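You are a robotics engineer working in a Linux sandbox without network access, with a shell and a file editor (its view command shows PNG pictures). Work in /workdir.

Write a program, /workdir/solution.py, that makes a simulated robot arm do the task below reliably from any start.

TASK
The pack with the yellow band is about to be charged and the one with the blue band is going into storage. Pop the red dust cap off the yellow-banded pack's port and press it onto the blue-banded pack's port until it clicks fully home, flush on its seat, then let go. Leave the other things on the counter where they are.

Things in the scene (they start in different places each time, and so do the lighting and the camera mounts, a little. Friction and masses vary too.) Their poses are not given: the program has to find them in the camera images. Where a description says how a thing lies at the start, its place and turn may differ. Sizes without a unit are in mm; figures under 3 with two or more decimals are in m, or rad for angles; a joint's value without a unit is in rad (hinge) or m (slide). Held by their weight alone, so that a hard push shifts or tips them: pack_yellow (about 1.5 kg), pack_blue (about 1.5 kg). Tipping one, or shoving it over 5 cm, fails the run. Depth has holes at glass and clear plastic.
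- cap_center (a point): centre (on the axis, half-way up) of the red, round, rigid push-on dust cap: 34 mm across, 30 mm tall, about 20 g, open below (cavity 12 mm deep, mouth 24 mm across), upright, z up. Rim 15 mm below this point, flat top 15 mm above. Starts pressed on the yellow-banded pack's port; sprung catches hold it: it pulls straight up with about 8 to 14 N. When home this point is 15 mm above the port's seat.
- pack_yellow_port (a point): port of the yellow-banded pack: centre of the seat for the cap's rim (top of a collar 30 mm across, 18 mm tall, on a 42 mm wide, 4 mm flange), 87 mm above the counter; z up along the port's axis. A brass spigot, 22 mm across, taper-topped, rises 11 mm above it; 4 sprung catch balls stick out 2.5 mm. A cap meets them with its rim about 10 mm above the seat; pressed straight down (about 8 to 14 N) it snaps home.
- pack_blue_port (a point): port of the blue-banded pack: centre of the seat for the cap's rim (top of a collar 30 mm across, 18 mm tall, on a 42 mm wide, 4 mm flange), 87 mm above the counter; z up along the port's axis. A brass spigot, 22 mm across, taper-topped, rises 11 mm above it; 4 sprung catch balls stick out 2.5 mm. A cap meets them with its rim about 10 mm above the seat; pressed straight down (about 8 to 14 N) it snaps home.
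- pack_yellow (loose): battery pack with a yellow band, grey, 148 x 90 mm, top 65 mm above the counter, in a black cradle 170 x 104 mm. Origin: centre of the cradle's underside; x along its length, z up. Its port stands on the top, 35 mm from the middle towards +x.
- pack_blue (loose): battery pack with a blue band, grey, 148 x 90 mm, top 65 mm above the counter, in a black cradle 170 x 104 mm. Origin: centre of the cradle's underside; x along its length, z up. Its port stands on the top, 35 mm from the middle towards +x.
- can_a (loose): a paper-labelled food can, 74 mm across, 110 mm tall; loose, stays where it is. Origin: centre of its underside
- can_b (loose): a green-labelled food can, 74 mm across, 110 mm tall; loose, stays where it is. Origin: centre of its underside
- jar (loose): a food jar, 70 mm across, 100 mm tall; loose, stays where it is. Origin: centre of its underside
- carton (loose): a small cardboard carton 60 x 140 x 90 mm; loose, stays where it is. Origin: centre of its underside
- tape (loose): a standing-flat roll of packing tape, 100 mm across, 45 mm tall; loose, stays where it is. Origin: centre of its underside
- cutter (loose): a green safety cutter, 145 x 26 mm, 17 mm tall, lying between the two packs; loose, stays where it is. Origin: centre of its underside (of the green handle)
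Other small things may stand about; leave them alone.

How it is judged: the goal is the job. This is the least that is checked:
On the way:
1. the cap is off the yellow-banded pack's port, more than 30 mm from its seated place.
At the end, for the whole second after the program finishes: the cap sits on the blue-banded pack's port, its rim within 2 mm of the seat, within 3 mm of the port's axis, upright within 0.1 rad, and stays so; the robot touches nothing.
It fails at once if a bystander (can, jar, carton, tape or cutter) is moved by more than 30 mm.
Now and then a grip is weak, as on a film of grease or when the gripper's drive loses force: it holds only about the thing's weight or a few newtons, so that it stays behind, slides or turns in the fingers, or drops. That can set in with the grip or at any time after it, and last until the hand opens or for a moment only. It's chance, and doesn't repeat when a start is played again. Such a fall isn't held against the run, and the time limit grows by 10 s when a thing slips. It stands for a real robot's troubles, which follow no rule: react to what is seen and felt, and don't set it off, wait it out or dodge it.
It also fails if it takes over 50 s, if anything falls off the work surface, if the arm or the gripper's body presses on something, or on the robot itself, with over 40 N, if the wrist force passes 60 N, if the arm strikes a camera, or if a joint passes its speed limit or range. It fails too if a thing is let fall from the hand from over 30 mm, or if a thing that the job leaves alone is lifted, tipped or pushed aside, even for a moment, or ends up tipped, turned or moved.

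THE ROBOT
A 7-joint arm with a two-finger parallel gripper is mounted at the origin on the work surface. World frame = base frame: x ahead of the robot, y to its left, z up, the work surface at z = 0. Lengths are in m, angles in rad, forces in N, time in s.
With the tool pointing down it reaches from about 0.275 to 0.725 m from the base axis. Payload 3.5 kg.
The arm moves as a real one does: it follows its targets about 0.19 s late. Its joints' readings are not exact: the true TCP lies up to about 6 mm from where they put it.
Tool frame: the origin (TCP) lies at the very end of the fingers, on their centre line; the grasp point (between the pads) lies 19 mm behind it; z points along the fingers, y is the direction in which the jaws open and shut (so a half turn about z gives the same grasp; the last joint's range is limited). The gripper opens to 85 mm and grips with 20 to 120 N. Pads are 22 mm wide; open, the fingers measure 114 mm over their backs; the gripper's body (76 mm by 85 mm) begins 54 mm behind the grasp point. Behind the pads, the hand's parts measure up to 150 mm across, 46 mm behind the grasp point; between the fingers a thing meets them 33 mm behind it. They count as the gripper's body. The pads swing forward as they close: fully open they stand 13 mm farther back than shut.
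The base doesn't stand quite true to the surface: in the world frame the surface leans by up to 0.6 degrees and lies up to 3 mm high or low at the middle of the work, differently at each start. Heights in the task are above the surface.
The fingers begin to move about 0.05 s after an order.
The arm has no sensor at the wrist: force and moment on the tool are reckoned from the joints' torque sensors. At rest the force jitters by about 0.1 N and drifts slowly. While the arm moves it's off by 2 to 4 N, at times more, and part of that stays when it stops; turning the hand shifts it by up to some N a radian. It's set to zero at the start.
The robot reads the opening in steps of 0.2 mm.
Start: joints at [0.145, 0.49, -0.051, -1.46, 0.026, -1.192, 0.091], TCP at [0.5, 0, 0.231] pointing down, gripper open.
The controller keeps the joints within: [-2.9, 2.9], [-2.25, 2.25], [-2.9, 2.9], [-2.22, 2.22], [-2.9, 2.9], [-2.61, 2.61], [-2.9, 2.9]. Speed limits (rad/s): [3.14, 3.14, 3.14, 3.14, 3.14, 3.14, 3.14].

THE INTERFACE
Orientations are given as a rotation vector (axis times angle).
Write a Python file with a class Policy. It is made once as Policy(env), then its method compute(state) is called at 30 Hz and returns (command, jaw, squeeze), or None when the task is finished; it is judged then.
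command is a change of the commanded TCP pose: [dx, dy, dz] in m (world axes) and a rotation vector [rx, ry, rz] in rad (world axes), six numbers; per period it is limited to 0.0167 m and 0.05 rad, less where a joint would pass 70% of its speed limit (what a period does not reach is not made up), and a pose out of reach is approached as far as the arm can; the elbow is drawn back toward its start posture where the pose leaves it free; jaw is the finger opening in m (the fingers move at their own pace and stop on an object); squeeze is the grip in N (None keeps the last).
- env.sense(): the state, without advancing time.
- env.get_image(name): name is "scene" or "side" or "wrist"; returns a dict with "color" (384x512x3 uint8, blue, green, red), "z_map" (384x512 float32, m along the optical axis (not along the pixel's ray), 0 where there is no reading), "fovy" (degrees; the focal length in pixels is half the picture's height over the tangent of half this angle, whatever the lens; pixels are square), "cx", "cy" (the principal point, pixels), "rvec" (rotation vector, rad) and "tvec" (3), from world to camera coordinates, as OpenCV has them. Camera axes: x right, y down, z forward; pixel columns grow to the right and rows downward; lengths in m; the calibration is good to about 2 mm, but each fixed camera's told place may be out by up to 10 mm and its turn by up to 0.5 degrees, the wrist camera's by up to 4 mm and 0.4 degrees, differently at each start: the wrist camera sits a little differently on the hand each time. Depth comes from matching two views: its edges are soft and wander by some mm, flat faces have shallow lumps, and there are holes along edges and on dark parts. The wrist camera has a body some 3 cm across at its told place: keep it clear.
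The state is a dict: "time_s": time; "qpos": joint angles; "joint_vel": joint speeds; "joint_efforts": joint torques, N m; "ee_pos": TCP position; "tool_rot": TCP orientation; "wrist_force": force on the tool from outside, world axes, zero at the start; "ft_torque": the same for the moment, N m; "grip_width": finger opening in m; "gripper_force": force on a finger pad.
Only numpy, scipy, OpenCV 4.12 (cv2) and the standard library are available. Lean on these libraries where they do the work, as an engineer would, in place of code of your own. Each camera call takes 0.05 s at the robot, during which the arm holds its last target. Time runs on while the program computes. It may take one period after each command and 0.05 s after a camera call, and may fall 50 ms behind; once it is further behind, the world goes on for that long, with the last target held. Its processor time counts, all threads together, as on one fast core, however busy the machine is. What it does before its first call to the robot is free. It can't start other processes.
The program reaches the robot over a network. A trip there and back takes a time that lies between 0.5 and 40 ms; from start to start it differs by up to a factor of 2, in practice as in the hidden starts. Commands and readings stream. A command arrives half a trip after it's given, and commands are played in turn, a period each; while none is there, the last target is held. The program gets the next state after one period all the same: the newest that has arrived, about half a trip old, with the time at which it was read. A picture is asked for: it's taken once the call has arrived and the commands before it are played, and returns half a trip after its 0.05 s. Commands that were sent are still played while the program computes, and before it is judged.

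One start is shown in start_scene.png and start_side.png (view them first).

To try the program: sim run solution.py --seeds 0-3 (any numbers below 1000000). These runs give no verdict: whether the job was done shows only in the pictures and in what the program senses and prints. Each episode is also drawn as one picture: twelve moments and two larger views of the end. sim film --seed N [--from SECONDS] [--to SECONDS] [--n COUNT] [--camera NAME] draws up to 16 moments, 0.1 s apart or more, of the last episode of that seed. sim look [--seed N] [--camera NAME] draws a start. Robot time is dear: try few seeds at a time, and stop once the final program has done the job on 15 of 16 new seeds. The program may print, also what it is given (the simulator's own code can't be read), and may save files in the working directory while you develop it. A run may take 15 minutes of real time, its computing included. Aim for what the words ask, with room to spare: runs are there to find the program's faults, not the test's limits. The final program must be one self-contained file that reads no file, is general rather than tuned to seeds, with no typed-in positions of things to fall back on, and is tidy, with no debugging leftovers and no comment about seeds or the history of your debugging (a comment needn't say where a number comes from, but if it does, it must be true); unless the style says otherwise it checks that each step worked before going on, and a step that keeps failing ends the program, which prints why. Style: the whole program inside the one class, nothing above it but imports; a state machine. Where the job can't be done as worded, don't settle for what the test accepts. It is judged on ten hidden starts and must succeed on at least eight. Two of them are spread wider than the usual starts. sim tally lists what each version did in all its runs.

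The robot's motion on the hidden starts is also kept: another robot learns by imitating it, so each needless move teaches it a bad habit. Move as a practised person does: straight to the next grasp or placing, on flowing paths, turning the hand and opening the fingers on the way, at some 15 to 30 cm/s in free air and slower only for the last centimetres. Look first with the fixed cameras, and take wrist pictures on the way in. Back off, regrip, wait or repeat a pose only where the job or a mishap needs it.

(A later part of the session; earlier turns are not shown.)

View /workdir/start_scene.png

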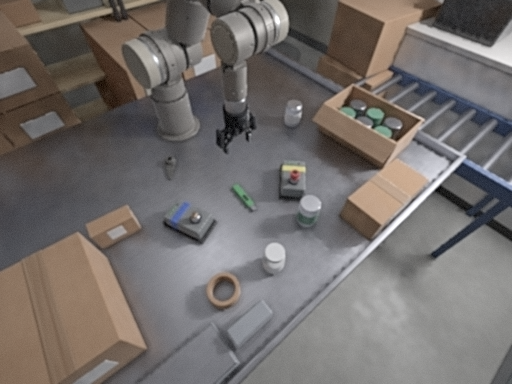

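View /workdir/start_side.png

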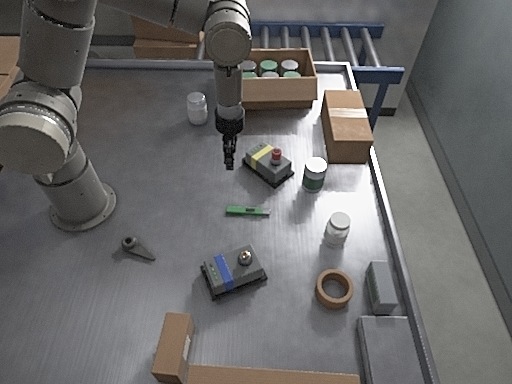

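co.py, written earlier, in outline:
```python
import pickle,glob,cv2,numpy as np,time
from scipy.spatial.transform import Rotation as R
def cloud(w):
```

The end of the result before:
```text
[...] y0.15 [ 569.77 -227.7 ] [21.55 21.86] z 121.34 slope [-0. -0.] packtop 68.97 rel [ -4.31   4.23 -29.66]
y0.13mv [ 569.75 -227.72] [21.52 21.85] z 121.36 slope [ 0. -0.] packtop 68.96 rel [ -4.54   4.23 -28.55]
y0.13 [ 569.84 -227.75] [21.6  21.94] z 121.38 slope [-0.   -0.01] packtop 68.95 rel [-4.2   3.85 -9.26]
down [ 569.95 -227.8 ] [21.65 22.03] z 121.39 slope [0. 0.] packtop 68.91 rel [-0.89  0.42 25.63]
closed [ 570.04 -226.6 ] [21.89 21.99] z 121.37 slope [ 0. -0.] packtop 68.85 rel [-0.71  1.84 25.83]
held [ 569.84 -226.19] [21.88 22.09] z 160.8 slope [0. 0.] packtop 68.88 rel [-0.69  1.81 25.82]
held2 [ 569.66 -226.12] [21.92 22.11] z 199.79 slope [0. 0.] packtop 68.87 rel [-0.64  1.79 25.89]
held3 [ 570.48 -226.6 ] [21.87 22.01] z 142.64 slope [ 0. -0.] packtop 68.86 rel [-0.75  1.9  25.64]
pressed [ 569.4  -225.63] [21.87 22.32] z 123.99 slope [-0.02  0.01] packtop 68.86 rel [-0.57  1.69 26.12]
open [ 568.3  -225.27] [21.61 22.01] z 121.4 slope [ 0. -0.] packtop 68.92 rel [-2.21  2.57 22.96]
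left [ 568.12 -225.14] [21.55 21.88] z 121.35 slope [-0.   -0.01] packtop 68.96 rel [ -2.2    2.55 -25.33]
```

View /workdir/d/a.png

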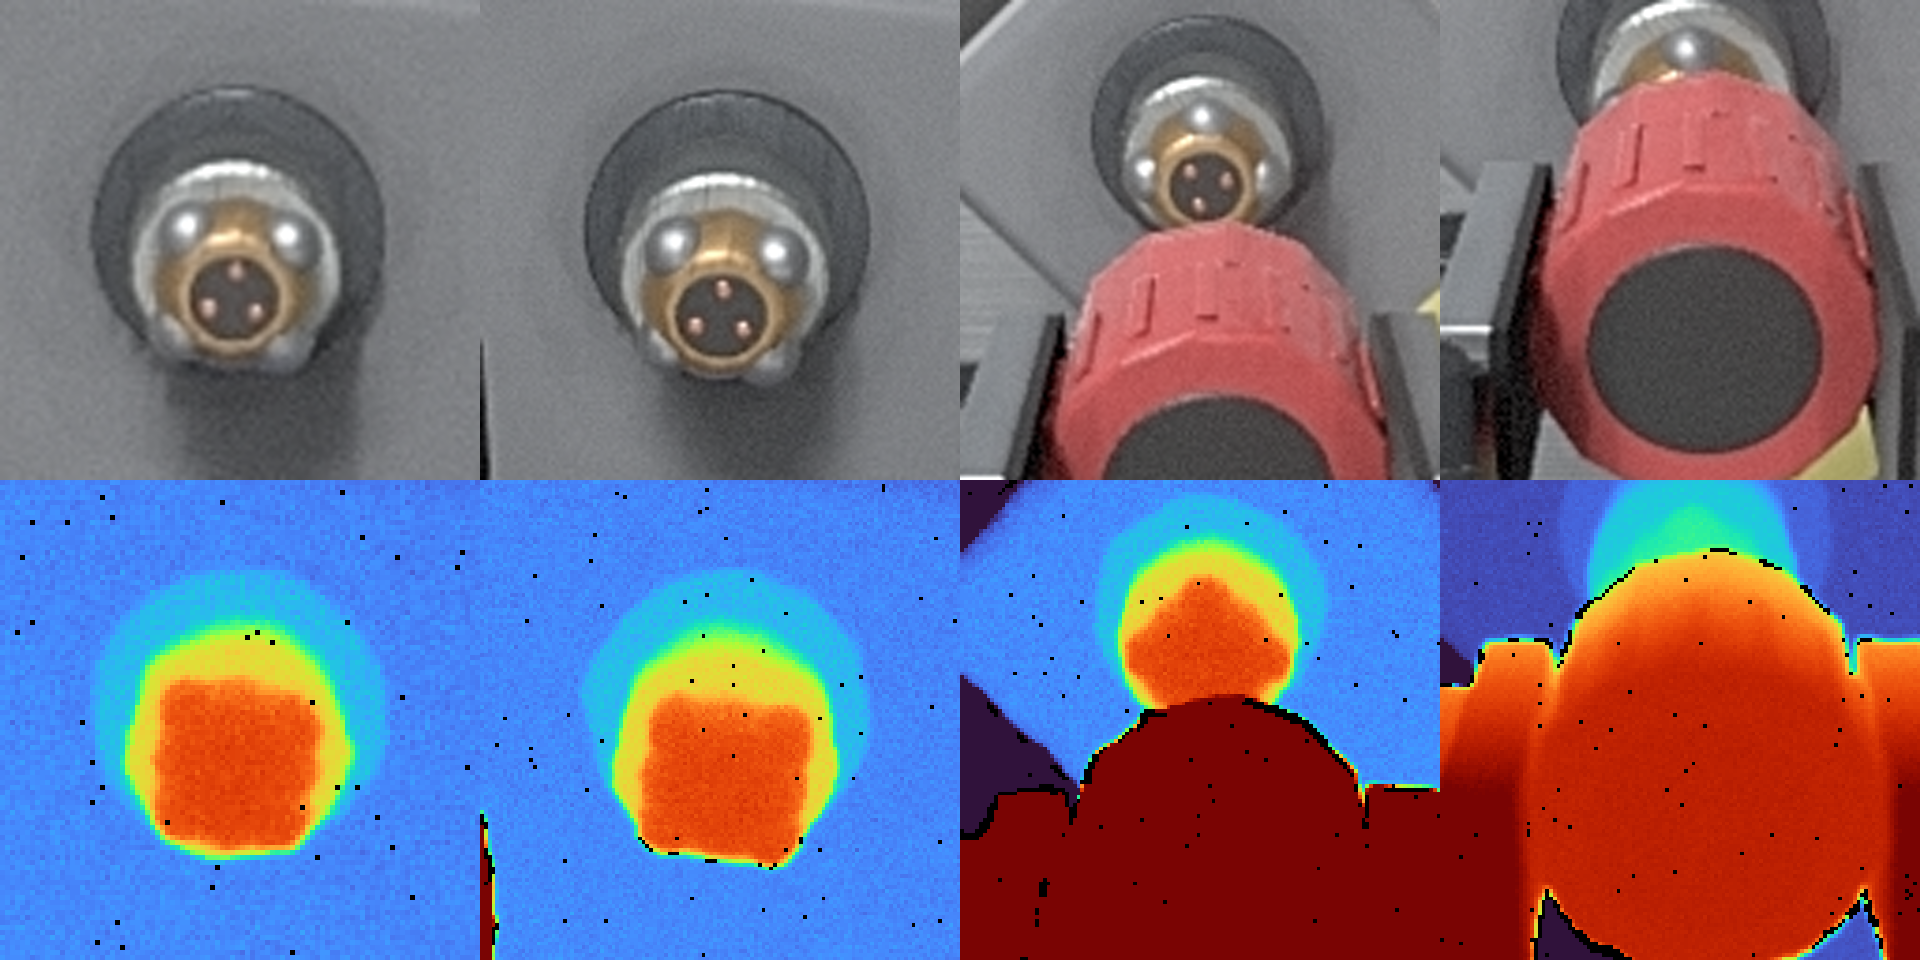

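```bash
cd /workdir; cat > v5.py <<'E'
from co import *
np.set_printoptions(suppress=True,precision=2)
log,im=pickle.load(open('d/probe_375329.pkl','rb'))
def fingers(w,st):
    W=cloud(w)[w['z_map']>0];T=(W-st['ee_pos'])@R.from_rotvec(st['tool_rot']).as_matrix()
    T=T[(T[:,2]<.005)&(T[:,2]>-.038)&(abs(T[:,0])<.03)&(abs(T[:,1])<.07)]*1e3
    o=[]
    for s in(1,-1):
        q=T[T[:,1]*s>10];inner=q[(abs(q[:,0])<5)];y=np.median(inner[:,1])
        fr=q[(q[:,1]-y)*s>2];fr=fr[(fr[:,1]-y)*s<6]
        o.append([len(inner),y,np.median(fr[:,0]),np.percentile(q[:,2],99)])
    return np.array(o).ravel(),(o[0][1]+o[1][1])/2
for f in sorted(glob.glob('d/start_*.pkl')):
    d=pickle.load(open(f,'rb'));print(f,fingers(d['wrist'],d['st']))
    for n in('scene','side'):
        w=d[n];W=cloud(w);lab=cv2.cvtColor(w['color'],cv2.COLOR_BGR2LAB).astype(float)-128
        red=cv2.blur(lab[...,1]-.8*np.maximum(lab[...,2],0),(3,3))
        r=np.hypot(W[...,0],W[...,1]);area=(w['z_map']>0)&(r<.85)&(W[...,0]>.1)&(W[...,2]<.14)&(W[...,2]>-.02)&(lab[...,2]>-4)
        s=cv2.blur(red*area,(5,5));o=[]
        for k in range(2):
            _,m,_,(u,v)=cv2.minMaxLoc(s);o.append((round(m,1),W[v,u]));cv2.circle(s,(u,v),15,0,-1)
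        print('   ',n,o)
for t,w,a,b in im:
    if t in('b0.19','b0.125','y0.19'):print(t,fingers(w,a))
out=[]
for t,w,a,b in im:
    if t[0]!='b' and t!='held2':continue
    t0=time.time()
    W=cloud(w);g=np.array([.58,.23]) if t[0]=='b' else np.array([.57,-.228]);ok=w['z_map']>0
    d=np.linalg.norm(W[...,:2]-g,axis=2)
    tz=np.median(W[ok&(d<.045)&(d>.025)&(abs(W[...,2]-.065)<.012)][:,2])
    q=W[ok&(d<.035)&(abs(W[...,2]-tz-.031)<.005)];c=q.mean(0);zt=np.median(q[np.linalg.norm(q[:,:2]-c[:2],axis=1)<.006,2])
    f=192/np.tan(np.radians(w['fovy'])/2);K=np.array([[f,0,w['cx']],[0,f,w['cy']],[0,0,1]]);Rc=R.from_rotvec(w['rvec']).as_matrix()
    s=1e-4;n=140
    H=K@np.c_[Rc[:,0]*s,Rc[:,1]*s,Rc@[c[0]-n*s,c[1]-n*s,zt]+w['tvec']]
    p=cv2.warpPerspective(w['color'],H,(2*n+1,2*n+1),flags=cv2.INTER_CUBIC|cv2.WARP_INVERSE_MAP);out.append(p)
    im_=p[...,2].astype(np.float32)
    rr=np.hypot(*np.mgrid[-85:86,-85:86])*.1
    k=((rr>6.6)&(rr<7.8))*1.;k2=((rr>5)&(rr<6.2))*1.;k=(k/k.sum()-k2/k2.sum()).astype(np.float32)
    m=cv2.matchTemplate(im_,k,cv2.TM_CCORR);_,mx,_,(u,v)=cv2.minMaxLoc(m)
    cc=c[:2]+(np.array([u,v])+85-n)*s
    pol=cv2.warpPolar(im_,(120,90),(u+85,v+85),120,cv2.INTER_LINEAR).mean(0)
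    print(t,c*1e3,round((zt-tz)*1e3,2),cc*1e3,round(mx),pol[40:100:4].round(0))
cv2.imwrite('d/a.png',np.hstack(out))
E
python3 v5.py
```

```text
d/start_346225.pkl (array([983.  ,  44.58,   7.35,  -1.9 , 901.  , -41.32,   7.57,  -0.13]), np.float64(1.6327628837356798))
    scene [(12.0, array([0.6 , 0.1 , 0.12])), (1.7, array([0.27, 0.73, 0.01]))]
    side [(7.7, array([0.6 , 0.1 , 0.11])), (1.0, array([ 0.38, -0.53, -0.01]))]
d/start_346787.pkl (array([673.  ,  43.79,  11.02,  -0.23, 586.  , -41.31,  11.13,  -3.26]), np.float64(1.2380030680669698))
    scene [(13.5, array([ 0.62, -0.2 ,  0.11])), (3.0, array([0.16, 0.83, 0.  ]))]
    side [(10.0, array([ 0.61, -0.21,  0.1 ])), (2.0, array([ 0.68, -0.11, -0.01]))]
d/start_347529.pkl (array([747.  ,  43.84,  11.58,  -0.34, 716.  , -41.53,  11.26,  -1.29]), np.float64(1.1542724839488123))
    scene [(12.0, array([0.61, 0.12, 0.12])), (3.5, array([ 0.64, -0.52,  0.01]))]
    side [(7.1, array([0.6 , 0.11, 0.11])), (2.9, array([0.68, 0.43, 0.  ]))]
d/start_352087.pkl (array([856.  ,  45.3 ,   8.69,  -5.05, 796.  , -40.52,   8.36,  -5.37]), np.float64(2.3888800820372076))
    scene [(9.2, array([0.61, 0.08, 0.13])), (1.3, array([ 0.53, -0.51,  0.01]))]
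    side [(8.7, array([0.6 , 0.08, 0.11])), (1.1, array([0.57, 0.39, 0.  ]))]
d/start_361539.pkl (array([796.  ,  44.89,  13.18,  -3.78, 552.  , -40.65,  13.45,  -0.66]), np.float64(2.1190854761017874))
    scene [(15.4, array([ 0.48, -0.25,  0.11])), (4.0, array([ 0.44, -0.42, -0.01]))]
    side [(13.2, array([ 0.47, -0.26,  0.11])), (3.5, array([ 0.45, -0.15,  0.  ]))]
d/start_375329.pkl (array([836.  ,  41.33,   9.04,  -2.9 , 801.  , -44.52,   8.9 ,  -4.32]), np.float64(-1.5919316057770665))
    scene [(19.6, array([ 0.59, -0.23,  0.11])), (1.1, array([ 0.48, -0.51, -0.01]))]
    side [(15.7, array([ 0.57, -0.25,  0.11])), (0.9, array([ 0.64,  0.35, -0.01]))]
b0.19 (array([764.  ,  28.66,   9.11,  -0.51, 762.  , -31.92,   8.78,   1.13]), np.float64(-1.629556114547384))
b0.125 (array([774.  ,  28.67,   9.12,  -1.68, 821.  , -31.88,   8.9 ,   0.29]), np.float64(-1.602954911033427))
y0.19 (array([758.  ,  28.71,   9.  ,  -1.62, 763.  , -31.87,   8.84,  -1.36]), np.float64(-1.5820340585408506))
b0.19mv [580.1  234.06 100.52] 33.58 [579.6  234.86] 51 [108.  99.  94. 101. 117. 141. 166. 178. 175. 163. 148. 138. 133. 134.
 136.]
b0.19 [580.71 234.61 100.48] 33.54 [579.71 234.91] 42 [106.  97.  92.  97. 116. 140. 161. 170. 164. 152. 140. 131. 127. 126.
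 126.]
b0.15mv [580.91 234.61 100.49] 33.59 [579.81 234.81] 41 [102.  96.  92.  99. 115. 135. 157. 167. 162. 149. 136. 128. 125. 125.
 124.]
b0.15 [581.11 234.34 100.48] 33.43 [579.91 234.74] 43 [104.  93.  89.  96. 111. 131. 155. 165. 160. 146. 135. 129. 129. 128.
 126.]
b0.125mv [581.   234.33 100.46] 33.53 [579.9  234.73] 42 [102.  92.  87.  94. 111. 134. 156. 165. 159. 146. 135. 130. 128. 127.
 123.]
b0.125 [581.31 234.22 100.54] 33.47 [580.01 234.72] 42 [100.  90.  86.  94. 111. 129. 151. 163. 158. 145. 133. 128. 129. 127.
 121.]
held2 [ 569.56 -224.49  100.78] 33.58 [ 567.06 -224.19] 64 [105.  94.  85.  85. 102. 137. 168. 177. 174. 170. 164. 160. 156. 157.
 158.]
```

```bash
cd /workdir; cat > solution.py <<'E'
from collections import Counter
from types import SimpleNamespace

import cv2
import numpy as np
from scipy.optimize import least_squares
from scipy.spatial import cKDTree
from scipy.spatial.transform import Rotation


class Policy:
    """Moves the red dust cap from the yellow-banded pack's port to the blue-banded one's.

    A state machine. Each state is a generator method that yields once per control
    period and returns the name of the next state.

        survey -> approach -> descend -> grip -> lift -> carry -> press -> release -> done

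    After a mishap:
        cap left behind or dropped:  search [-> inspect] -> descend
        cap not upright:             lift or carry -> set_down -> search
        cap slid up in the fingers:  press -> regrip -> descend -> grip -> press
        cap jammed on the port:      press -> lift -> carry

    Units are m, rad, N and s.
    """

    PERIOD = 1 / 30
    UP = np.array([0.0, 0.0, 1.0])
    START_TCP = np.array([0.5, 0.0, 0.231])
    TOOL_DOWN = Rotation.from_rotvec([np.pi, 0.0, 0.0])

    # The cap and the packs.
    CAP_RADIUS = 0.0167
    CAP_HALF = 0.015
    CAP_DISC = 0.011            # radius of the dark disc on the cap's top
    CAVITY_RADIUS = 0.012
    CAVITY_DEPTH = 0.012
    PACK_HEIGHT = 0.065
    SEAT_HEIGHT = 0.022         # above the pack's top
    SPIGOT_HEIGHT = 0.011       # above the seat
    SPIGOT_DISC = 0.006         # radius of the dark insert in the spigot's top
    HOME_GAP = 0.0012           # largest rim-to-seat gap taken as flush

    # The hand.
    JAW_OPEN = 0.056
    JAW_SHUT = 0.015
    SQUEEZE = 50.0
    PAD_HALF_WIDTH = 0.011
    TIP_BELOW_CENTRE = 0.009    # how far the fingertips reach past the cap's centre
    WRIST_LENGTH = 0.35         # TCP to the wrist joint, roughly
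    HAND_BOXES = np.array([     # low and high corners in the tool frame, jaws at JAW_OPEN
        [[-0.013, -0.042, -0.40], [0.013, 0.042, 0.000]],
        [[-0.022, -0.072, -0.40], [0.022, 0.072, -0.038]],
        [[-0.045, -0.075, -0.40], [0.045, 0.075, -0.070]],
        [[-0.060, -0.060, -0.40], [0.095, 0.060, -0.120]]])

    # Motion and limits.
    SPEED = 0.19                # mean speed of a stroke; its peak is 1.5 times that
    TURN_SPEED = 0.7
    BLEND = 0.35                # the next stroke starts this long before the last one ends
    BUMP_FORCE = 18.0
    JAM_FORCE = 30.0
    MAX_VISITS = 6

    def __init__(self, env):
        self.env = env
        self.now = None                     # newest robot state
        self.pos = self.START_TCP.copy()    # commanded pose
        self.rot = self.TOOL_DOWN
        self.strokes = []
        self.jaw = self.JAW_OPEN
        self.mount = None                   # wrist camera's pose in the tool frame
        self.obstacles = None               # points standing on the counter
        self.counter_z = None
        self.source = self.target = None    # seats of the yellow and the blue pack's port
        self.cap = None                     # cap's centre and axis in the world
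        self.held = None                    # the same in the tool frame
        self.grasp = None                   # planned TCP position and orientation
        self.trouble = "no fault seen"
        self.visits = Counter()
        cv2.cvtColor(np.zeros((1, 1, 3), np.uint8), cv2.COLOR_BGR2LAB)  # builds its tables
        self.enter("survey")

    def compute(self, state):
        self.now = state
        while self.state not in ("done", "failed"):
            try:
                next(self.activity)
                return self.advance(), self.jaw, self.SQUEEZE
            except StopIteration as finished:
                self.enter(finished.value)
        return None

    def enter(self, state):
        self.visits[state] += 1
        if self.visits[state] > self.MAX_VISITS:
            self.trouble = f"'{state}' keeps failing ({self.trouble})"
            state = "failed"
        self.state = state
        if state == "failed":
            print(f"Giving up: {self.trouble}.")
        elif state == "done":
            print("The cap is home on the blue-banded pack's port.")
        else:
            self.activity = getattr(self, state)()

    def mishap(self, trouble, next_state):
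        """Stops the arm, says what went wrong and names the state that deals with it."""
        self.strokes.clear()
        self.trouble = trouble
        print(f"{self.now['time_s']:.1f} s, {self.state}: {trouble}")
        return next_state

    # ------------------------------------------------------------------ states

    def survey(self):
        """Finds both ports with the fixed cameras and calibrates the wrist camera."""
        views = [self.look("scene"), self.look("side")]
        self.calibrate_wrist()
        sightings = {"yellow": [], "blue": []}
        standing, levels = [], []
        for view in views:
            height, area = self.height_map(view)
            for band, seat in self.find_ports(view, height, area).items():
                sightings[band].append(seat)
            standing.append(view.points[area & (height > 0.008) & (height < 0.19)][::2])
        missing = [band for band, seats in sightings.items() if not seats]
        if missing:
            yield
            return self.mishap(f"no port seen on the {missing[0]}-banded pack", "survey")
        self.obstacles = np.vstack(standing)
        self.source = np.mean(sightings["yellow"], axis=0)
        self.target = np.mean(sightings["blue"], axis=0)
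        self.counter_z = self.source[2] - self.SEAT_HEIGHT - self.PACK_HEIGHT
        self.cap = SimpleNamespace(centre=self.source + self.CAP_HALF * self.UP, axis=self.UP)
        return "approach"

    def approach(self):
        """Swings over the cap and measures it on the way in."""
        self.move_to(self.over(self.cap.centre, 0.055))
        yield from self.until_blend()
        view = self.look("wrist")
        cap = self.find_cap(view, self.cap.centre, 0.05, [self.UP])
        if cap is None or not cap.exact:
            return self.mishap("the cap is not where the fixed cameras saw it", "search")
        self.cap = cap
        self.source = cap.centre - self.CAP_HALF * self.UP
        self.counter_z = self.source[2] - self.SEAT_HEIGHT - self.PACK_HEIGHT
        self.grasp = self.top_grasp(self.TOOL_DOWN)
        return "descend"

    def descend(self):
        """Lines the open fingers up with the cap and slides them over it."""
        pos, rot = self.grasp
        along = rot.apply(self.UP)
        depth = (pos - self.goal()[0]) @ along
        self.move_to(pos - depth * along, rot, self.BLEND)
        self.move_to(pos, duration=0.3 + abs(depth) / 0.15)
        unloaded = self.now["wrist_force"]
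        for _ in self.until_there(0.002):
            if np.linalg.norm(self.now["wrist_force"] - unloaded) > self.BUMP_FORCE:
                state = self.mishap("the fingers bumped into something", "inspect")
                self.move_to(self.now["ee_pos"] - 0.05 * along)
                yield from self.until_there()
                return state
            yield
        return "grip"

    def grip(self):
        """Closes the fingers and checks that the cap is between them."""
        self.jaw = self.JAW_SHUT
        yield from self.until(lambda: self.now["gripper_force"] > 0.8 * self.SQUEEZE, 0.7)
        if not self.holding():
            return self.mishap("the fingers missed the cap", "search")
        self.held = self.in_tool(self.cap, self.now["ee_pos"], self.tool())
        return "press" if self.on_port(self.cap, self.target) else "lift"

    def lift(self):
        """Pulls straight up until the fingers have cleared the place where the cap was."""
        start = self.now["ee_pos"]
        top = self.over(self.target, 0.08)[2]
        self.move_to([*self.pos[:2], top], duration=0.45 + abs(top - start[2]) / 0.18)
        clear = min(max(start[2] + 0.03, self.counter_z + 0.12), top - 0.005)
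        yield from self.until(lambda: self.now["ee_pos"][2] > clear or not self.holding(), 3.0)
        if not self.holding():
            return self.mishap("the cap slipped out of the fingers", "search")
        return "carry" if self.tilt(self.TOOL_DOWN.apply(self.held.axis)) < 0.6 else "set_down"

    def carry(self):
        """Carries the cap over and measures it and the port in the same picture."""
        for short in (0.015, 0.035):    # stopping short keeps the port in view past the cap
            rot = self.upright(self.goal()[1])
            self.move_to(self.over(self.target - rot.apply([short, 0, 0]) * [1, 1, 0], 0.08), rot)
            for _ in self.until_blend() if short < 0.02 else self.until_there():
                if not self.holding():
                    break
                yield
            if not self.holding():
                return self.mishap("the cap slipped out of the fingers", "search")
            view = self.look("wrist")
            seat = self.find_seat(view)
            if seat is not None:
                break
        else:
            return self.mishap("the blue-banded pack's port is not in view", "carry")
        self.target = seat
        cap = self.find_held_cap(view)
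        if cap is None:
            return self.mishap("the cap is not seen between the fingers", "carry")
        if not cap.exact or self.tilt(self.TOOL_DOWN.apply(self.held.axis)) > 0.6:
            return self.mishap("the cap has turned in the fingers", "set_down")
        return "press"

    def press(self):
        """Lowers the cap along the port's axis, presses it home and checks the gap."""
        goal, rot = self.goal()
        rot = self.upright(rot)
        home = self.target + self.CAP_HALF * self.UP - rot.apply(self.held.centre)
        unloaded = self.now["wrist_force"]
        self.move_to([*home[:2], goal[2]], rot, self.BLEND)
        entry = home + (self.SPIGOT_HEIGHT + 0.007) * self.UP
        if goal[2] > entry[2]:
            self.move_to(entry, duration=0.35 + (goal[2] - entry[2]) / 0.13)
            yield from self.until_blend(0.15)
        self.move_to(home - 0.0015 * self.UP, duration=0.8)
        jammed = False
        for _ in self.until(lambda: self.now["ee_pos"][2] < home[2] + 0.0004, 1.8):
            if not self.holding():
                return self.mishap("the cap slipped out of the fingers", "search")
            jammed = np.linalg.norm(self.now["wrist_force"] - unloaded) > self.JAM_FORCE
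            if jammed:
                self.strokes.clear()
                self.move_to(self.pos + 0.003 * self.UP, duration=0.1)
                yield from self.until_blend(0.0)
                break
            yield
        view = self.look("wrist")
        cap = self.find_held_cap(view)
        if cap is not None and self.is_home(view, cap):
            return "release"
        if cap is not None and not jammed and self.on_port(cap, self.target):
            return self.mishap("the cap slid in the fingers before it was home", "regrip")
        return self.mishap("the cap did not go onto the port", "lift")

    def release(self):
        """Lets go, withdraws and checks that the cap has stayed home."""
        self.strokes.clear()
        yield from self.open_fingers()
        self.move_to(self.pos + 0.055 * self.UP, duration=0.55)
        yield from self.until_there(0.01)
        view = self.look("wrist")
        cap = self.find_cap(view, self.cap.centre, 0.05, [self.UP])
        if cap is not None and self.is_home(view, cap):
            return "done"
        return self.mishap("the cap is not home after letting go", "search")

    def regrip(self):
        """Lets the cap rest on the port's catches in order to take a fresh hold."""
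        yield from self.open_fingers()
        cap = self.find_cap(self.look("wrist"), self.cap.centre, 0.04, [self.UP])
        if cap is None or not self.on_port(cap, self.target):
            return self.mishap("the cap did not stay on the port", "search")
        self.cap = cap
        self.grasp = self.top_grasp(self.rot)
        return "descend"

    def search(self):
        """Looks for a cap that is out of the hand, under the hand first."""
        yield from self.open_fingers()
        yield from self.until_there(0.004)
        view = self.look("wrist")
        cap = self.find_cap(view, self.now["ee_pos"], 0.35, [self.UP])
        if cap is not None and cap.exact:
            if self.is_home(view, cap) and self.now["ee_pos"][2] > cap.centre[2] + 0.025:
                return "done"
            near = np.linalg.norm((cap.centre - self.pos)[:2]) < 0.03
            if near and (self.on_port(cap, self.source) or self.on_port(cap, self.target)):
                self.cap = cap
                self.grasp = self.top_grasp(self.rot)
                return "descend"
        if cap is None:
            yield from self.until(lambda: False, 0.4)   # it may still be bouncing
            centre = self.find_red([self.look("scene"), self.look("side")])
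            if centre is None:
                state = self.mishap("no camera sees the cap", "search")
                self.move_to(self.over(self.pos * [0.85, 0.85, 0], self.counter_z + 0.24))
                return state
            cap = SimpleNamespace(centre=centre, axis=self.UP)
        self.cap = cap
        return "inspect"

    def inspect(self):
        """Works out how a loose cap lies and moves in front of a grasp that is free."""
        above = self.over(self.cap.centre - [0.02, 0, 0], 0.08)
        if self.pos[2] < above[2] - 0.03:
            self.move_to([*self.pos[:2], above[2]])
            yield from self.until_blend(0.2)
        self.move_to(above, self.TOOL_DOWN)
        sideways = Rotation.from_euler("z", np.arange(8) * np.pi / 4).apply([1.0, 0.0, 0.0])
        for _ in range(3):
            yield from self.until_there(0.004)
            view = self.look("wrist")
            cap = self.find_cap(view, self.cap.centre, 0.12, [self.UP, -self.UP, *sideways])
            if cap is None:
                return self.mishap("the cap has moved on", "search")
            self.cap = cap
            if cap.sure:
                break
            # Lying on its side with neither end in view: look from farther along its axis.
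            along = cap.axis * [1, 1, 0]
            self.move_to(self.pos + 0.06 * along * np.sign(along @ (view.eye - cap.centre)))
        else:
            return self.mishap("it is not clear how the cap lies", "search")
        yield from self.until(lambda: False, 0.15)
        again = self.find_cap(self.look("wrist"), cap.centre, 0.05, [cap.axis])
        if again is None or np.linalg.norm(again.centre - cap.centre) > 0.002:
            return self.mishap("the cap is still rolling", "inspect")
        self.grasp = self.free_grasp(view)
        if self.grasp is None:
            return self.mishap("the cap lies where the hand cannot get at it", "failed")
        pos, rot = self.grasp
        along = rot.apply(self.UP)
        self.move_to(pos + along * max(self.pos[2] - 0.03 - pos[2], 0.04) / along[2], rot)
        yield from self.until_blend(0.2)
        return "descend"

    def set_down(self):
        """Puts a badly turned cap on a free spot, turned toward upright, for a new grasp."""
        place = self.free_place()
        if place is None:
            return self.mishap("there is no free spot to put the cap down", "failed")
        pos, rot = place
        self.move_to(self.over(pos, 0.15), rot)
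        yield from self.until_blend(0.2)
        self.move_to(pos, duration=1.2)
        unloaded = self.now["wrist_force"]
        for _ in self.until_there(0.002):
            if not self.holding():
                return self.mishap("the cap slipped out of the fingers", "search")
            if np.linalg.norm(self.now["wrist_force"] - unloaded) > self.BUMP_FORCE:
                self.strokes.clear()
                if self.now["ee_pos"][2] > pos[2] + 0.015:
                    return self.mishap("the hand bumped into something", "lift")
                break
            yield
        yield from self.open_fingers()
        self.cap = SimpleNamespace(centre=pos + rot.apply(self.held.centre), axis=self.UP)
        self.move_to(self.pos - 0.05 * rot.apply(self.UP))
        yield from self.until_blend(0.15)
        return "inspect"

    # ------------------------------------------------------------------ motion

    def move_to(self, pos, rot=None, duration=0.0):
        """Starts a smooth stroke from the present goal; overlapping strokes add up."""
        goal_pos, goal_rot = self.goal()
        shift = np.asarray(pos) - goal_pos
        turn = np.zeros(3) if rot is None else (rot * goal_rot.inv()).as_rotvec()
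        distance = np.linalg.norm(shift)
        duration = max(duration or 0.3 + min(2.0 * distance, 0.35), distance / self.SPEED,
                       np.linalg.norm(turn) / self.TURN_SPEED)
        periods = int(np.ceil(duration / self.PERIOD))
        phase = np.linspace(0.0, 1.0, periods + 1)
        self.strokes.append(np.outer(np.diff(3 * phase ** 2 - 2 * phase ** 3), [*shift, *turn]))

    def advance(self):
        """Takes this period's step off the running strokes."""
        step = sum((stroke[0] for stroke in self.strokes), np.zeros(6))
        self.strokes = [stroke[1:] for stroke in self.strokes if len(stroke) > 1]
        self.pos = self.pos + step[:3]
        self.rot = Rotation.from_rotvec(step[3:]) * self.rot
        return step

    def goal(self):
        """The commanded pose once the running strokes are played."""
        rest = sum((stroke.sum(axis=0) for stroke in self.strokes), np.zeros(6))
        return self.pos + rest[:3], Rotation.from_rotvec(rest[3:]) * self.rot

    def until(self, condition, timeout):
        deadline = self.now["time_s"] + timeout
        while not condition() and self.now["time_s"] < deadline:
            yield

    def until_blend(self, lead=BLEND):
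        while max(map(len, self.strokes), default=0) * self.PERIOD > lead:
            yield

    def until_there(self, tolerance=0.003):
        """Plays the strokes and waits for the arm; makes up for steps the controller cut."""
        def there():
            return np.linalg.norm(self.now["ee_pos"] - self.pos) < tolerance

        yield from self.until_blend(0.0)
        yield from self.until(there, 0.8)
        if np.linalg.norm(self.now["ee_pos"] - self.pos) > max(tolerance, 0.006):
            wanted = self.pos, self.rot
            self.pos, self.rot = np.array(self.now["ee_pos"]), self.tool()
            self.move_to(*wanted)
            yield from self.until_blend(0.0)
            yield from self.until(there, 0.8)

    def open_fingers(self):
        self.jaw = self.JAW_OPEN
        yield from self.until(lambda: self.now["grip_width"] > self.JAW_OPEN - 0.012, 0.8)

    def tool(self):
        return Rotation.from_rotvec(self.now["tool_rot"])

    def holding(self):
        return 0.027 < self.now["grip_width"] < 0.046

    # ------------------------------------------------------------------ planning

    def over(self, point, rise):
        """A place `rise` above a point, or higher if something stands on the way there."""
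        way = np.linspace(self.pos[:2], point[:2], 25)
        near = cKDTree(way).query(self.obstacles[:, :2], distance_upper_bound=0.06)[0] < 0.06
        tallest = np.sort(self.obstacles[near, 2])[-10] if near.sum() > 10 else self.counter_z
        return np.array([*point[:2], max(point[2] + rise, tallest + 0.03, self.counter_z + 0.14)])

    def tilt(self, axis):
        return np.arccos(np.clip(axis[2], -1.0, 1.0))

    def upright(self, rot):
        """The tool orientation nearest to `rot` in which the held cap stands upright."""
        axis = rot.apply(self.held.axis)
        return Rotation.align_vectors(self.UP, axis)[0] * rot if self.tilt(axis) > 0.035 else rot

    def in_tool(self, cap, tcp, tool):
        return SimpleNamespace(centre=tool.inv().apply(cap.centre - tcp),
                               axis=tool.inv().apply(cap.axis))

    def hand_pose(self, yaw, pitch):
        """Tool orientation: pointing down, turned by `yaw`, then pitched about the jaws."""
        return Rotation.from_euler("z", yaw) * self.TOOL_DOWN * Rotation.from_euler("y", pitch)

    def top_grasp(self, rot):
        return self.cap.centre + self.TIP_BELOW_CENTRE * rot.apply(self.UP), rot

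    def reachable(self, pos, rot):
        """Within reach, and not pointing so far outward that the wrist would straighten."""
        along = rot.apply(self.UP)
        wrist = np.linalg.norm((pos - self.WRIST_LENGTH * along)[:2])
        return 0.27 < wrist < 0.73 and along[:2] @ pos[:2] / np.linalg.norm(pos[:2]) < 0.37

    def clearance(self, pos, rot, points):
        """Least distance from the open hand, and from its way in, to the points."""
        local = rot.inv().apply(points - pos)[:, None]
        outside = np.maximum(self.HAND_BOXES[:, 0] - local, local - self.HAND_BOXES[:, 1])
        return np.linalg.norm(np.maximum(outside, 0.0), axis=2).min(initial=1.0)

    def free_grasp(self, view):
        """The best free grasp of a loose cap. One that is not upright is taken with the
        hand leaning toward its top, so that leaning the other way will right it."""
        cap = self.cap
        seen = view.points[::3, ::3][view.valid[::3, ::3]]
        seen = seen[(seen[:, 2] > cap.centre[2] - 0.011) & (seen[:, 2] < view.tcp[2] - 0.015)
                    & (self.cap_distance(seen, cap.centre, cap.axis) > 0.005)]
        far = np.linalg.norm((self.obstacles - cap.centre)[:, :2], axis=1)
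        points = np.vstack([seen, self.obstacles[(far > 0.08) & (far < 0.35)][::2]])
        tilt = self.tilt(cap.axis)
        if 0.5 < tilt < np.pi - 0.5:
            heading = np.arctan2(cap.axis[1], cap.axis[0])
            yaws = (heading + np.arange(4) * np.pi / 2 + np.pi) % (2 * np.pi) - np.pi
        else:
            yaws = np.radians(np.arange(-90, 91, 15))
        best, best_cost = None, np.inf
        for yaw in yaws[abs(yaws) < 1.9]:
            for pitch in (0.0,) if tilt < 0.5 else (0.0, -0.35, 0.35, -0.6, 0.6):
                rot = self.hand_pose(yaw, pitch)
                reach = self.TIP_BELOW_CENTRE - 0.005 * abs(pitch)
                pos = cap.centre + reach * rot.apply(self.UP)
                if not self.reachable(pos, rot):
                    continue
                room = self.clearance(pos, rot, points)
                askew = np.arccos(np.clip(-rot.apply(self.UP) @ cap.axis, -1.0, 1.0))
                by_ends = abs(rot.apply([0, 1, 0]) @ cap.axis) > 0.7
                cost = askew + by_ends * (0.5 + abs(pitch)) + 0.1 * abs(yaw) - 30 * min(room, 0.012)
                if room > 0.002 and cost < best_cost:
                    best, best_cost = (pos, rot), cost
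        return best

    def free_place(self):
        """The nearest free pose from which the held cap, let go just above the counter,
        settles upright, or on its side if one turn of the hand is not enough."""
        x, y, z = self.held.axis
        lean = np.arctan2(x, -z) if abs(y) < 0.7 else 0.0
        if abs(lean) > 1.28:
            lean -= np.sign(lean) * np.pi / 2
        pitch = np.clip(lean, -0.8, 0.8)
        spots = np.mgrid[0.3:0.6:0.02, -0.4:0.4:0.02].reshape(2, -1).T
        room = cKDTree(self.obstacles[:, :2]).query(spots)[0]
        radius = np.linalg.norm(spots, axis=1)
        spots = spots[(room > 0.07) & (radius > 0.36) & (radius < 0.56)]
        rots = [self.hand_pose(yaw, pitch) for yaw in np.radians(np.arange(-90, 91, 30))]
        costs = np.add.outer(np.linalg.norm(spots - self.pos[:2], axis=1),
                             [0.15 * (rot * self.rot.inv()).magnitude() for rot in rots])
        for spot, turn in zip(*np.unravel_index(np.argsort(costs, axis=None), costs.shape)):
            rot = rots[turn]
            tilt = self.tilt(rot.apply(self.held.axis))
            height = self.CAP_HALF * abs(np.cos(tilt)) + self.CAP_RADIUS * np.sin(tilt) + 0.004
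            pos = np.array([*spots[spot], self.counter_z + height]) - rot.apply(self.held.centre)
            if self.reachable(pos, rot) and all(
                    self.clearance(pos + rise * self.UP, rot, self.obstacles[::4]) > 0.025
                    for rise in (0.0, 0.05)):
                return pos, rot
        return None

    # ------------------------------------------------------------------ vision

    def look(self, camera):
        """Takes a picture and turns it into world points and colour measures."""
        shot = self.env.get_image(camera)
        depth = shot["z_map"]
        rows, cols = depth.shape
        focal = rows / 2 / np.tan(np.radians(shot["fovy"]) / 2)
        turn = Rotation.from_rotvec(shot["rvec"]).inv()
        view = SimpleNamespace(
            colour=shot["color"], valid=depth > 0, turn=turn, eye=-turn.apply(shot["tvec"]),
            matrix=np.array([[focal, 0, shot["cx"]], [0, focal, shot["cy"]], [0, 0, 1]]))
        if camera == "wrist" and self.mount is not None:
            view.tool = turn * self.mount.turn.inv()
            view.tcp = view.eye - view.tool.apply(self.mount.told)
            view.eye = view.tcp + view.tool.apply(self.mount.true)
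        v, u = np.indices(depth.shape, dtype=np.float32)
        to_world = np.c_[turn.as_matrix() @ np.linalg.inv(view.matrix), view.eye]
        view.points = cv2.transform(cv2.merge([u * depth, v * depth, depth]), to_world)
        _, red, yellow = cv2.split(cv2.cvtColor(view.colour, cv2.COLOR_BGR2LAB).astype(np.float32))
        view.yellow = yellow - 128
        view.red = red - 128 - 0.7 * abs(view.yellow)
        return view

    def calibrate_wrist(self):
        """Finds where the wrist camera sits from the faces of the two open pads."""
        self.mount = None
        view = self.look("wrist")
        to_tool, tcp = self.tool().inv(), self.now["ee_pos"]
        told = to_tool.apply(view.eye - tcp)
        points = to_tool.apply(view.points[view.valid] - tcp)
        x, y, z = points[(abs(points[:, 2] + 0.017) < 0.021) & (abs(points[:, 0]) < 0.03)].T
        errors = []
        for side in (1, -1):
            inner = (side * y > 0.01) & (abs(x) < 0.005)
            if inner.sum() > 50:
                face = np.median(y[inner])
                front = abs(side * (y - face) - 0.004) < 0.002
                if front.sum() > 20:
                    errors.append([np.median(x[front]) - self.PAD_HALF_WIDTH, face, 0.0])
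        error = np.clip(np.mean(errors, axis=0), -0.005, 0.005) if len(errors) == 2 else 0.0
        self.mount = SimpleNamespace(turn=to_tool * view.turn, told=told, true=told - error)

    def height_map(self, view):
        """Each pixel's height above the counter, and the pixels in the arm's work area."""
        x, y, z = cv2.split(view.points)
        radius = np.hypot(x, y)
        area = view.valid & (x > 0.1) & (radius > 0.2) & (radius < 0.85)
        low = view.points[area & (abs(z) < 0.03)][::9]
        design = np.c_[low[:, :2], np.ones(len(low))]
        flat = np.ones(len(low), bool)
        for tolerance in (0.012, 0.006, 0.004):
            plane = np.linalg.lstsq(design[flat], low[flat, 2], rcond=None)[0]
            flat = abs(design @ plane - low[:, 2]) < tolerance
        return z - (plane[0] * x + plane[1] * y + plane[2]), area

    def find_ports(self, view, height, area):
        """Rough seats by band colour: small bumps on pack-high tops with a band beside them."""
        on_top = area & (abs(height - self.PACK_HEIGHT + 0.002) < 0.012)
        top, yellow = view.points[on_top], view.yellow[on_top]
        raised = area & (height > self.PACK_HEIGHT + 0.013) & (height < 0.135)
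        count, labels, stats, _ = cv2.connectedComponentsWithStats(raised.astype(np.uint8))
        seats, scores = {}, {"yellow": 0.15, "blue": 0.15}
        for label in range(1, count):
            if not 12 < stats[label, cv2.CC_STAT_AREA] < 500:
                continue
            bump = view.points[labels == label]
            xy = bump[bump[:, 2] > np.percentile(bump[:, 2], 85) - 0.008, :2].mean(axis=0)
            spread = np.percentile(np.linalg.norm(bump[:, :2] - xy, axis=1), 75)
            distance = np.linalg.norm(top[:, :2] - xy, axis=1)
            around = (distance > 0.022) & (distance < 0.045)
            band = (distance > 0.055) & (distance < 0.09)
            if spread > 0.028 or around.sum() < 0.8 * len(bump) or band.sum() < 20:
                continue
            tint = yellow[band] - np.median(yellow[around])
            name, score = max(("yellow", np.mean(tint > 8)), ("blue", np.mean(tint < -8)),
                              key=lambda entry: entry[1])
            if score > scores[name]:
                scores[name] = score
                seats[name] = np.array([*xy, np.median(top[around, 2]) + self.SEAT_HEIGHT])
        return seats

    def find_red(self, views):
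        """The reddest spot of the work area in the fixed cameras' pictures, if any."""
        best, best_score = None, 5.0
        for view in views:
            height, area = self.height_map(view)
            area &= (height > -0.005) & (height < 0.135)
            _, score, _, pixel = cv2.minMaxLoc(cv2.blur(view.red * area, (5, 5)),
                                               area.astype(np.uint8))
            if score > best_score:
                best, best_score = view.points[pixel[::-1]].astype(float), score
        return best

    def find_disc(self, view, image, centre, normal, radius):
        """Centre of a dark disc in a bright ring that lies on a known plane, and its contrast."""
        scale, half = 0.00015, int((radius + 0.006) / 0.00015)
        across = Rotation.align_vectors(normal, self.UP)[0].as_matrix()[:, :2] * scale
        corner = centre - across.sum(axis=1) * half
        warp = view.matrix @ view.turn.inv().as_matrix() @ np.c_[across, corner - view.eye]
        patch = cv2.warpPerspective(image.astype(np.float32), warp, (2 * half + 1,) * 2,
                                    flags=cv2.INTER_LINEAR | cv2.WARP_INVERSE_MAP)
        size = int((radius + 0.002) / scale)
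        beyond = np.hypot(*np.mgrid[-size:size + 1, -size:size + 1]) * scale - radius
        ring, disc = abs(beyond - 0.0008) < 0.0007, abs(beyond + 0.0008) < 0.0007
        kernel = (ring / ring.sum() - disc / disc.sum()).astype(np.float32)
        _, contrast, _, peak = cv2.minMaxLoc(cv2.matchTemplate(patch, kernel, cv2.TM_CCORR))
        return corner + across @ (np.array(peak) + size), contrast

    def pack_top(self, view, seat):
        """Height of the pack's top around a port, or None if it is not in view."""
        points = view.points[::2, ::2][view.valid[::2, ::2]]
        points = points[abs(points[:, 2] - seat[2] + self.SEAT_HEIGHT) < 0.016]
        around = abs(np.linalg.norm(points[:, :2] - seat[:2], axis=1) - 0.032) < 0.008
        return float(np.median(points[around, 2])) if around.sum() > 30 else None

    def find_seat(self, view):
        """The exact seat of the blue-banded pack's bare port, or None if it is hidden."""
        top = self.pack_top(view, self.target)
        if top is None:
            return None
        level = top + self.SEAT_HEIGHT + self.SPIGOT_HEIGHT
        points = view.points[view.valid & (abs(view.points[..., 2] - level) < 0.005)]
        points = points[np.linalg.norm(points[:, :2] - self.target[:2], axis=1) < 0.04]
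        if len(points) < 200:
            return None
        rough = np.array([*points[:, :2].mean(axis=0), level + 0.0005])
        centre, contrast = self.find_disc(view, view.colour[..., 2], rough, self.UP,
                                          self.SPIGOT_DISC)
        if contrast < 15 or np.linalg.norm(centre - rough) > 0.0035:
            return None
        return np.array([*centre[:2], top + self.SEAT_HEIGHT])

    def cap_distance(self, points, centre, axis):
        """Signed distance from the points to the surface of the cap, cavity included."""
        along = (points - centre) @ axis
        radial = np.linalg.norm(points - centre - np.outer(along, axis), axis=1)
        side, end = radial - self.CAP_RADIUS, abs(along) - self.CAP_HALF
        solid = (np.hypot(np.maximum(side, 0), np.maximum(end, 0))
                 + np.minimum(np.maximum(side, end), 0))
        cavity = np.maximum(radial - self.CAVITY_RADIUS, along + self.CAP_HALF - self.CAVITY_DEPTH)
        return np.maximum(solid, -cavity)

    def fit_cap(self, points, eye, axis):
        """Fits the cap's shape to the points, starting from a guess of its axis."""
        middle = points.mean(axis=0)
        middle += 0.011 * (middle - eye) / np.linalg.norm(middle - eye)
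        frame = Rotation.align_vectors(axis, self.UP)[0].as_matrix()

        def pose(values):
            direction = frame @ [values[3], values[4], 0.02]
            return middle + values[:3], direction / np.linalg.norm(direction)

        fit = least_squares(lambda values: self.cap_distance(points, *pose(values)) * 1000,
                            np.zeros(5), loss="soft_l1", f_scale=0.7, x_scale=0.005,
                            ftol=1e-3, max_nfev=20)
        centre, axis = pose(fit.x)
        return SimpleNamespace(centre=centre, axis=axis, misfit=np.mean(abs(fit.fun)) / 1000)

    def find_cap(self, view, near, radius, axes):
        """The cap's pose in a wrist picture, or None. `sure` says that its top and mouth
        could be told apart, `exact` that the disc on its top was measured."""
        close = view.valid & (abs(view.points - near.astype(np.float32)) < radius).all(axis=2)
        red = ((cv2.blur(view.red, (3, 3)) > 7) & close).astype(np.uint8)
        red = cv2.morphologyEx(red, cv2.MORPH_CLOSE, np.ones((5, 5), np.uint8))
        outlines = cv2.findContours(red, cv2.RETR_EXTERNAL, cv2.CHAIN_APPROX_SIMPLE)[0]
        outline = max(outlines, key=cv2.contourArea, default=None)
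        if outline is None or cv2.contourArea(outline) < 350:
            return None
        inside = cv2.fillConvexPoly(np.zeros_like(red), cv2.convexHull(outline), 1)
        points = view.points[close & (cv2.erode(inside, np.ones((5, 5))) > 0)].astype(float)
        if len(points) < 100:
            return None
        sample = points[::max(1, len(points) // 300)]
        fits = [self.fit_cap(sample, view.eye, axis) for axis in axes]
        cap = min(fits, key=lambda fit: fit.misfit)
        cap.sure = cap.misfit < 0.0015 and all(
            fit.misfit > 1.4 * cap.misfit for fit in fits if fit.axis @ cap.axis < 0.5)
        cap.exact = False

        top = cap.centre + self.CAP_HALF * cap.axis
        face = points[np.linalg.norm(points - top, axis=1) < self.CAP_DISC - 0.001]
        if len(face) > 100:
            middle = face.mean(axis=0)
            variances, directions = np.linalg.eigh(np.cov(face.T))
            normal = directions[:, 0] * np.sign(directions[:, 0] @ cap.axis)
            top, contrast = self.find_disc(view, view.red, top + normal * ((middle - top) @ normal),
                                           normal, self.CAP_DISC)
            if variances[0] < 0.0007 ** 2 and normal @ cap.axis > 0.95 and contrast > 5:
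                cap.centre, cap.axis = top - (self.CAP_HALF + 0.0003) * normal, normal
                cap.sure = cap.exact = True
        return cap

    def find_held_cap(self, view):
        """Measures the cap between the fingers and notes how it sits there."""
        near = view.tcp + view.tool.apply(self.held.centre)
        cap = self.find_cap(view, near, 0.045, [view.tool.apply(self.held.axis)])
        if cap is not None and not cap.exact:
            turns = Rotation.from_euler("y", np.arange(8) * np.pi / 4)
            cap = self.find_cap(view, near, 0.045, (view.tool * turns).apply(-self.UP))
        if cap is not None:
            self.cap, self.held = cap, self.in_tool(cap, view.tcp, view.tool)
        return cap

    def on_port(self, cap, seat):
        """Whether the cap stands on this port, be it only on the catches."""
        offset = cap.centre - self.CAP_HALF * cap.axis - seat
        return (np.linalg.norm(offset[:2]) < 0.008 and self.tilt(cap.axis) < 0.25
                and -0.005 < offset[2] < self.SPIGOT_HEIGHT + 0.003)

    def is_home(self, view, cap):
        """Whether the cap sits flush on the blue-banded pack's seat."""
        top = self.pack_top(view, self.target)
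        if top is None or not cap.exact or not self.on_port(cap, self.target):
            return False
        gap = cap.centre[2] - self.CAP_HALF - top - self.SEAT_HEIGHT
        return gap < self.HOME_GAP and self.tilt(cap.axis) < 0.06
E
sed -i 's/standing, levels = \[\], \[\]/standing = []/' solution.py
cat > dbg_tail.py <<'E'

import pickle, time
_P=Policy
class Policy(_P):
    def __init__(s,env):
        s.L=[];s.I=[];s.id=None;s.hist=[]
        g=env.get_image
        class E:
            def get_image(_,n):
                i=g(n);s.I.append((n,s.state,s.now['time_s'],i))
                if s.id is None:s.id=int(abs(i['tvec'][0])*1e6)
                return i
        super().__init__(E())
    def enter(s,n):
        s.hist.append('%s@%.1f'%(n,s.now['time_s'] if s.now else 0));super().enter(n)
    def find_cap(s,view,*a):
        c=super().find_cap(view,*a)
        if c is None:print('  cap None',s.state)
        else:
            top=s.pack_top(view,c.centre-.015*s.UP)
            print('  cap',s.state,(c.centre*1e3).round(1),c.axis.round(3),'mis %.2f'%(c.misfit*1e3),c.sure,c.exact,'inhand',(s.in_tool(c,view.tcp,view.tool).centre*1e3).round(1),'gap',top and round((c.centre[2]-.037-top)*1e3,2))
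        return c
    def find_seat(s,v):
        r=super().find_seat(v);print('  seat',None if r is None else (r*1e3).round(1),'coarse',(s.target*1e3).round(1),'tcp',(v.tcp*1e3).round(0));return r
    def find_disc(s,*a):
        r=super().find_disc(*a)
        if a[-1]<.01 or r[1]<10:print('  disc',a[-1],round(r[1],1),((r[0]-a[2])*1e3).round(1))
        return r
    def compute(s,st):
        r=super().compute(st)
        s.L.append((st,s.pos.copy(),s.state,s.jaw))
        if r is None or (len(s.L)%150==0 and len(s.L)>400):
            pickle.dump((s.L,s.I),open('/workdir/d/run_%d.pkl'%s.id,'wb'))
        if r is None:
            print(s.id,' '.join(s.hist))
            for n in('descend','grip','lift','press'):
                F=np.array([l[0]['wrist_force'] for l in s.L if l[2]==n])
                if len(F):print('  F',n,F.min(0).round(1),F.max(0).round(1))
        return r
E
cat solution.py dbg_tail.py > dbg.py
cat > off.py <<'E'
import pickle,glob,time,numpy as np
from solution import Policy
for f in sorted(glob.glob('d/start_*.pkl')):
    d=pickle.load(open(f,'rb'))
    class E:
        def get_image(s,n):return d[n]
    p=Policy(E());t=time.process_time();p.now=d['st'];list(p.activity)
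    print(p.source.round(3),p.target.round(3),((p.mount.told-p.mount.true)*1e3).round(1),len(p.obstacles),round(time.process_time()-t,3),p.over(p.target,.08).round(3),p.find_red([p.look('scene'),p.look('side')]).round(3))
log,im=pickle.load(open('d/probe_375329.pkl','rb'))
for t,w,a,b in im:
    d['wrist']=w;t0=time.process_time();v=p.look('wrist')
    if t[0]=='b':r=p.find_seat(v)
    else:r=p.find_cap(v,p.source+[0,0,.03],.12,[p.UP])
    print(t,r,round(time.process_time()-t0,3))
E
OMP_NUM_THREADS=1 python3 off.py
```

```text
[0.598 0.11  0.087] [ 0.517 -0.267  0.082] [-3.5  1.6  0. ] 10952 0.054 [ 0.517 -0.267  0.162] [0.603 0.1   0.118]
[ 0.612 -0.199  0.079] [0.625 0.046 0.078] [0.1 1.2 0. ] 10928 0.04 [0.625 0.046 0.158] [ 0.622 -0.205  0.108]
[0.594 0.125 0.092] [ 0.514 -0.103  0.093] [0.4 1.2 0. ] 10670 0.039 [ 0.514 -0.103  0.173] [0.602 0.117 0.123]
[0.6   0.095 0.095] [ 0.502 -0.051  0.094] [-2.5  2.4  0. ] 11146 0.043 [ 0.502 -0.051  0.174] [0.609 0.085 0.128]
[ 0.468 -0.25   0.086] [0.6   0.197 0.09 ] [2.3 2.1 0. ] 10253 0.043 [0.6   0.197 0.17 ] [ 0.484 -0.254  0.109]
[ 0.574 -0.232  0.082] [0.584 0.227 0.082] [-2.  -1.6  0. ] 11215 0.043 [0.584 0.227 0.162] [ 0.589 -0.229  0.108]
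b0.19mv [0.58134687 0.23337857 0.09039437] 0.01
b0.19 [0.58144369 0.23323191 0.09035244] 0.009
b0.15mv [0.58140011 0.23322195 0.09030247] 0.007
b0.15 [0.58152397 0.2332328  0.09038359] 0.007
b0.125mv [0.581509   0.23322462 0.09036145] 0.007
b0.125 [0.58159909 0.23316201 0.09036516] 0.007
y0.19mv namespace(centre=array([ 0.57217813, -0.22917203,  0.10585246]), axis=array([-0.0088711 ,  0.01136975,  0.99989601]), misfit=np.float64(0.0005145159584185571), sure=True, exact=True) 0.014
y0.19 namespace(centre=array([ 0.57184177, -0.2290966 ,  0.10603647]), axis=array([-0.00636997, -0.00460392,  0.99996911]), misfit=np.float64(0.0005141197475799403), sure=True, exact=True) 0.014
y0.15mv namespace(centre=array([ 0.57182274, -0.22920506,  0.10603575]), axis=array([-0.00518727, -0.00219591,  0.99998413]), misfit=np.float64(0.0005278845543312733), sure=True, exact=True) 0.014
y0.15 namespace(centre=array([ 0.57159449, -0.22925875,  0.10605955]), axis=array([ 0.00971576, -0.00245377,  0.99994979]), misfit=np.float64(0.0004920938755227062), sure=True, exact=True) 0.015
y0.13mv namespace(centre=array([ 0.57181597, -0.22932256,  0.10608961]), axis=array([0.00212721, 0.00507674, 0.99998485]), misfit=np.float64(0.0004745862170021193), sure=True, exact=True) 0.014
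y0.13 namespace(centre=array([ 0.57175059, -0.22941843,  0.10610331]), axis=array([0.00962232, 0.00920676, 0.99991132]), misfit=np.float64(0.0004809748048323999), sure=True, exact=True) 0.015
down namespace(centre=array([ 0.57193736, -0.22942753,  0.10610666]), axis=array([ 0.00225349, -0.00159787,  0.99999618]), misfit=np.float64(0.000416747152615054), sure=True, exact=True) 0.015
closed namespace(centre=array([ 0.57201405, -0.2283561 ,  0.10610562]), axis=array([0.00213501, 0.00486492, 0.99998589]), misfit=np.float64(0.00041973789955344703), sure=True, exact=True) 0.016
held namespace(centre=array([ 0.57187225, -0.22786112,  0.14551515]), axis=array([ 0.00446868, -0.00240171,  0.99998713]), misfit=np.float64(0.00046189449142119813), sure=True, exact=True) 0.015
held2 namespace(centre=array([ 0.57178908, -0.22770586,  0.18451067]), axis=array([ 3.03396991e-04, -4.09670829e-03,  9.99991562e-01]), misfit=np.float64(0.00046313539540267663), sure=True, exact=True) 0.016
held3 namespace(centre=array([ 0.57246848, -0.22830129,  0.12737124]), axis=array([1.51769697e-03, 3.22806055e-04, 9.99998796e-01]), misfit=np.float64(0.0005420686720957004), sure=True, exact=True) 0.016
pressed namespace(centre=array([ 0.57105321, -0.22711027,  0.1087144 ]), axis=array([ 0.03003417, -0.01103089,  0.999488  ]), misfit=np.float64(0.0004497856504329487), sure=True, exact=True) 0.016
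open namespace(centre=array([ 0.57031997, -0.22686649,  0.10611988]), axis=array([ 0.0049314 , -0.00147532,  0.99998675]), misfit=np.float64(0.00044578793353731966), sure=True, exact=True) 0.016
left namespace(centre=array([ 0.57005983, -0.22696186,  0.10605946]), axis=array([0.00797291, 0.01323478, 0.99988063]), misfit=np.float64(0.0005199046282315733), sure=True, exact=True) 0.016
```

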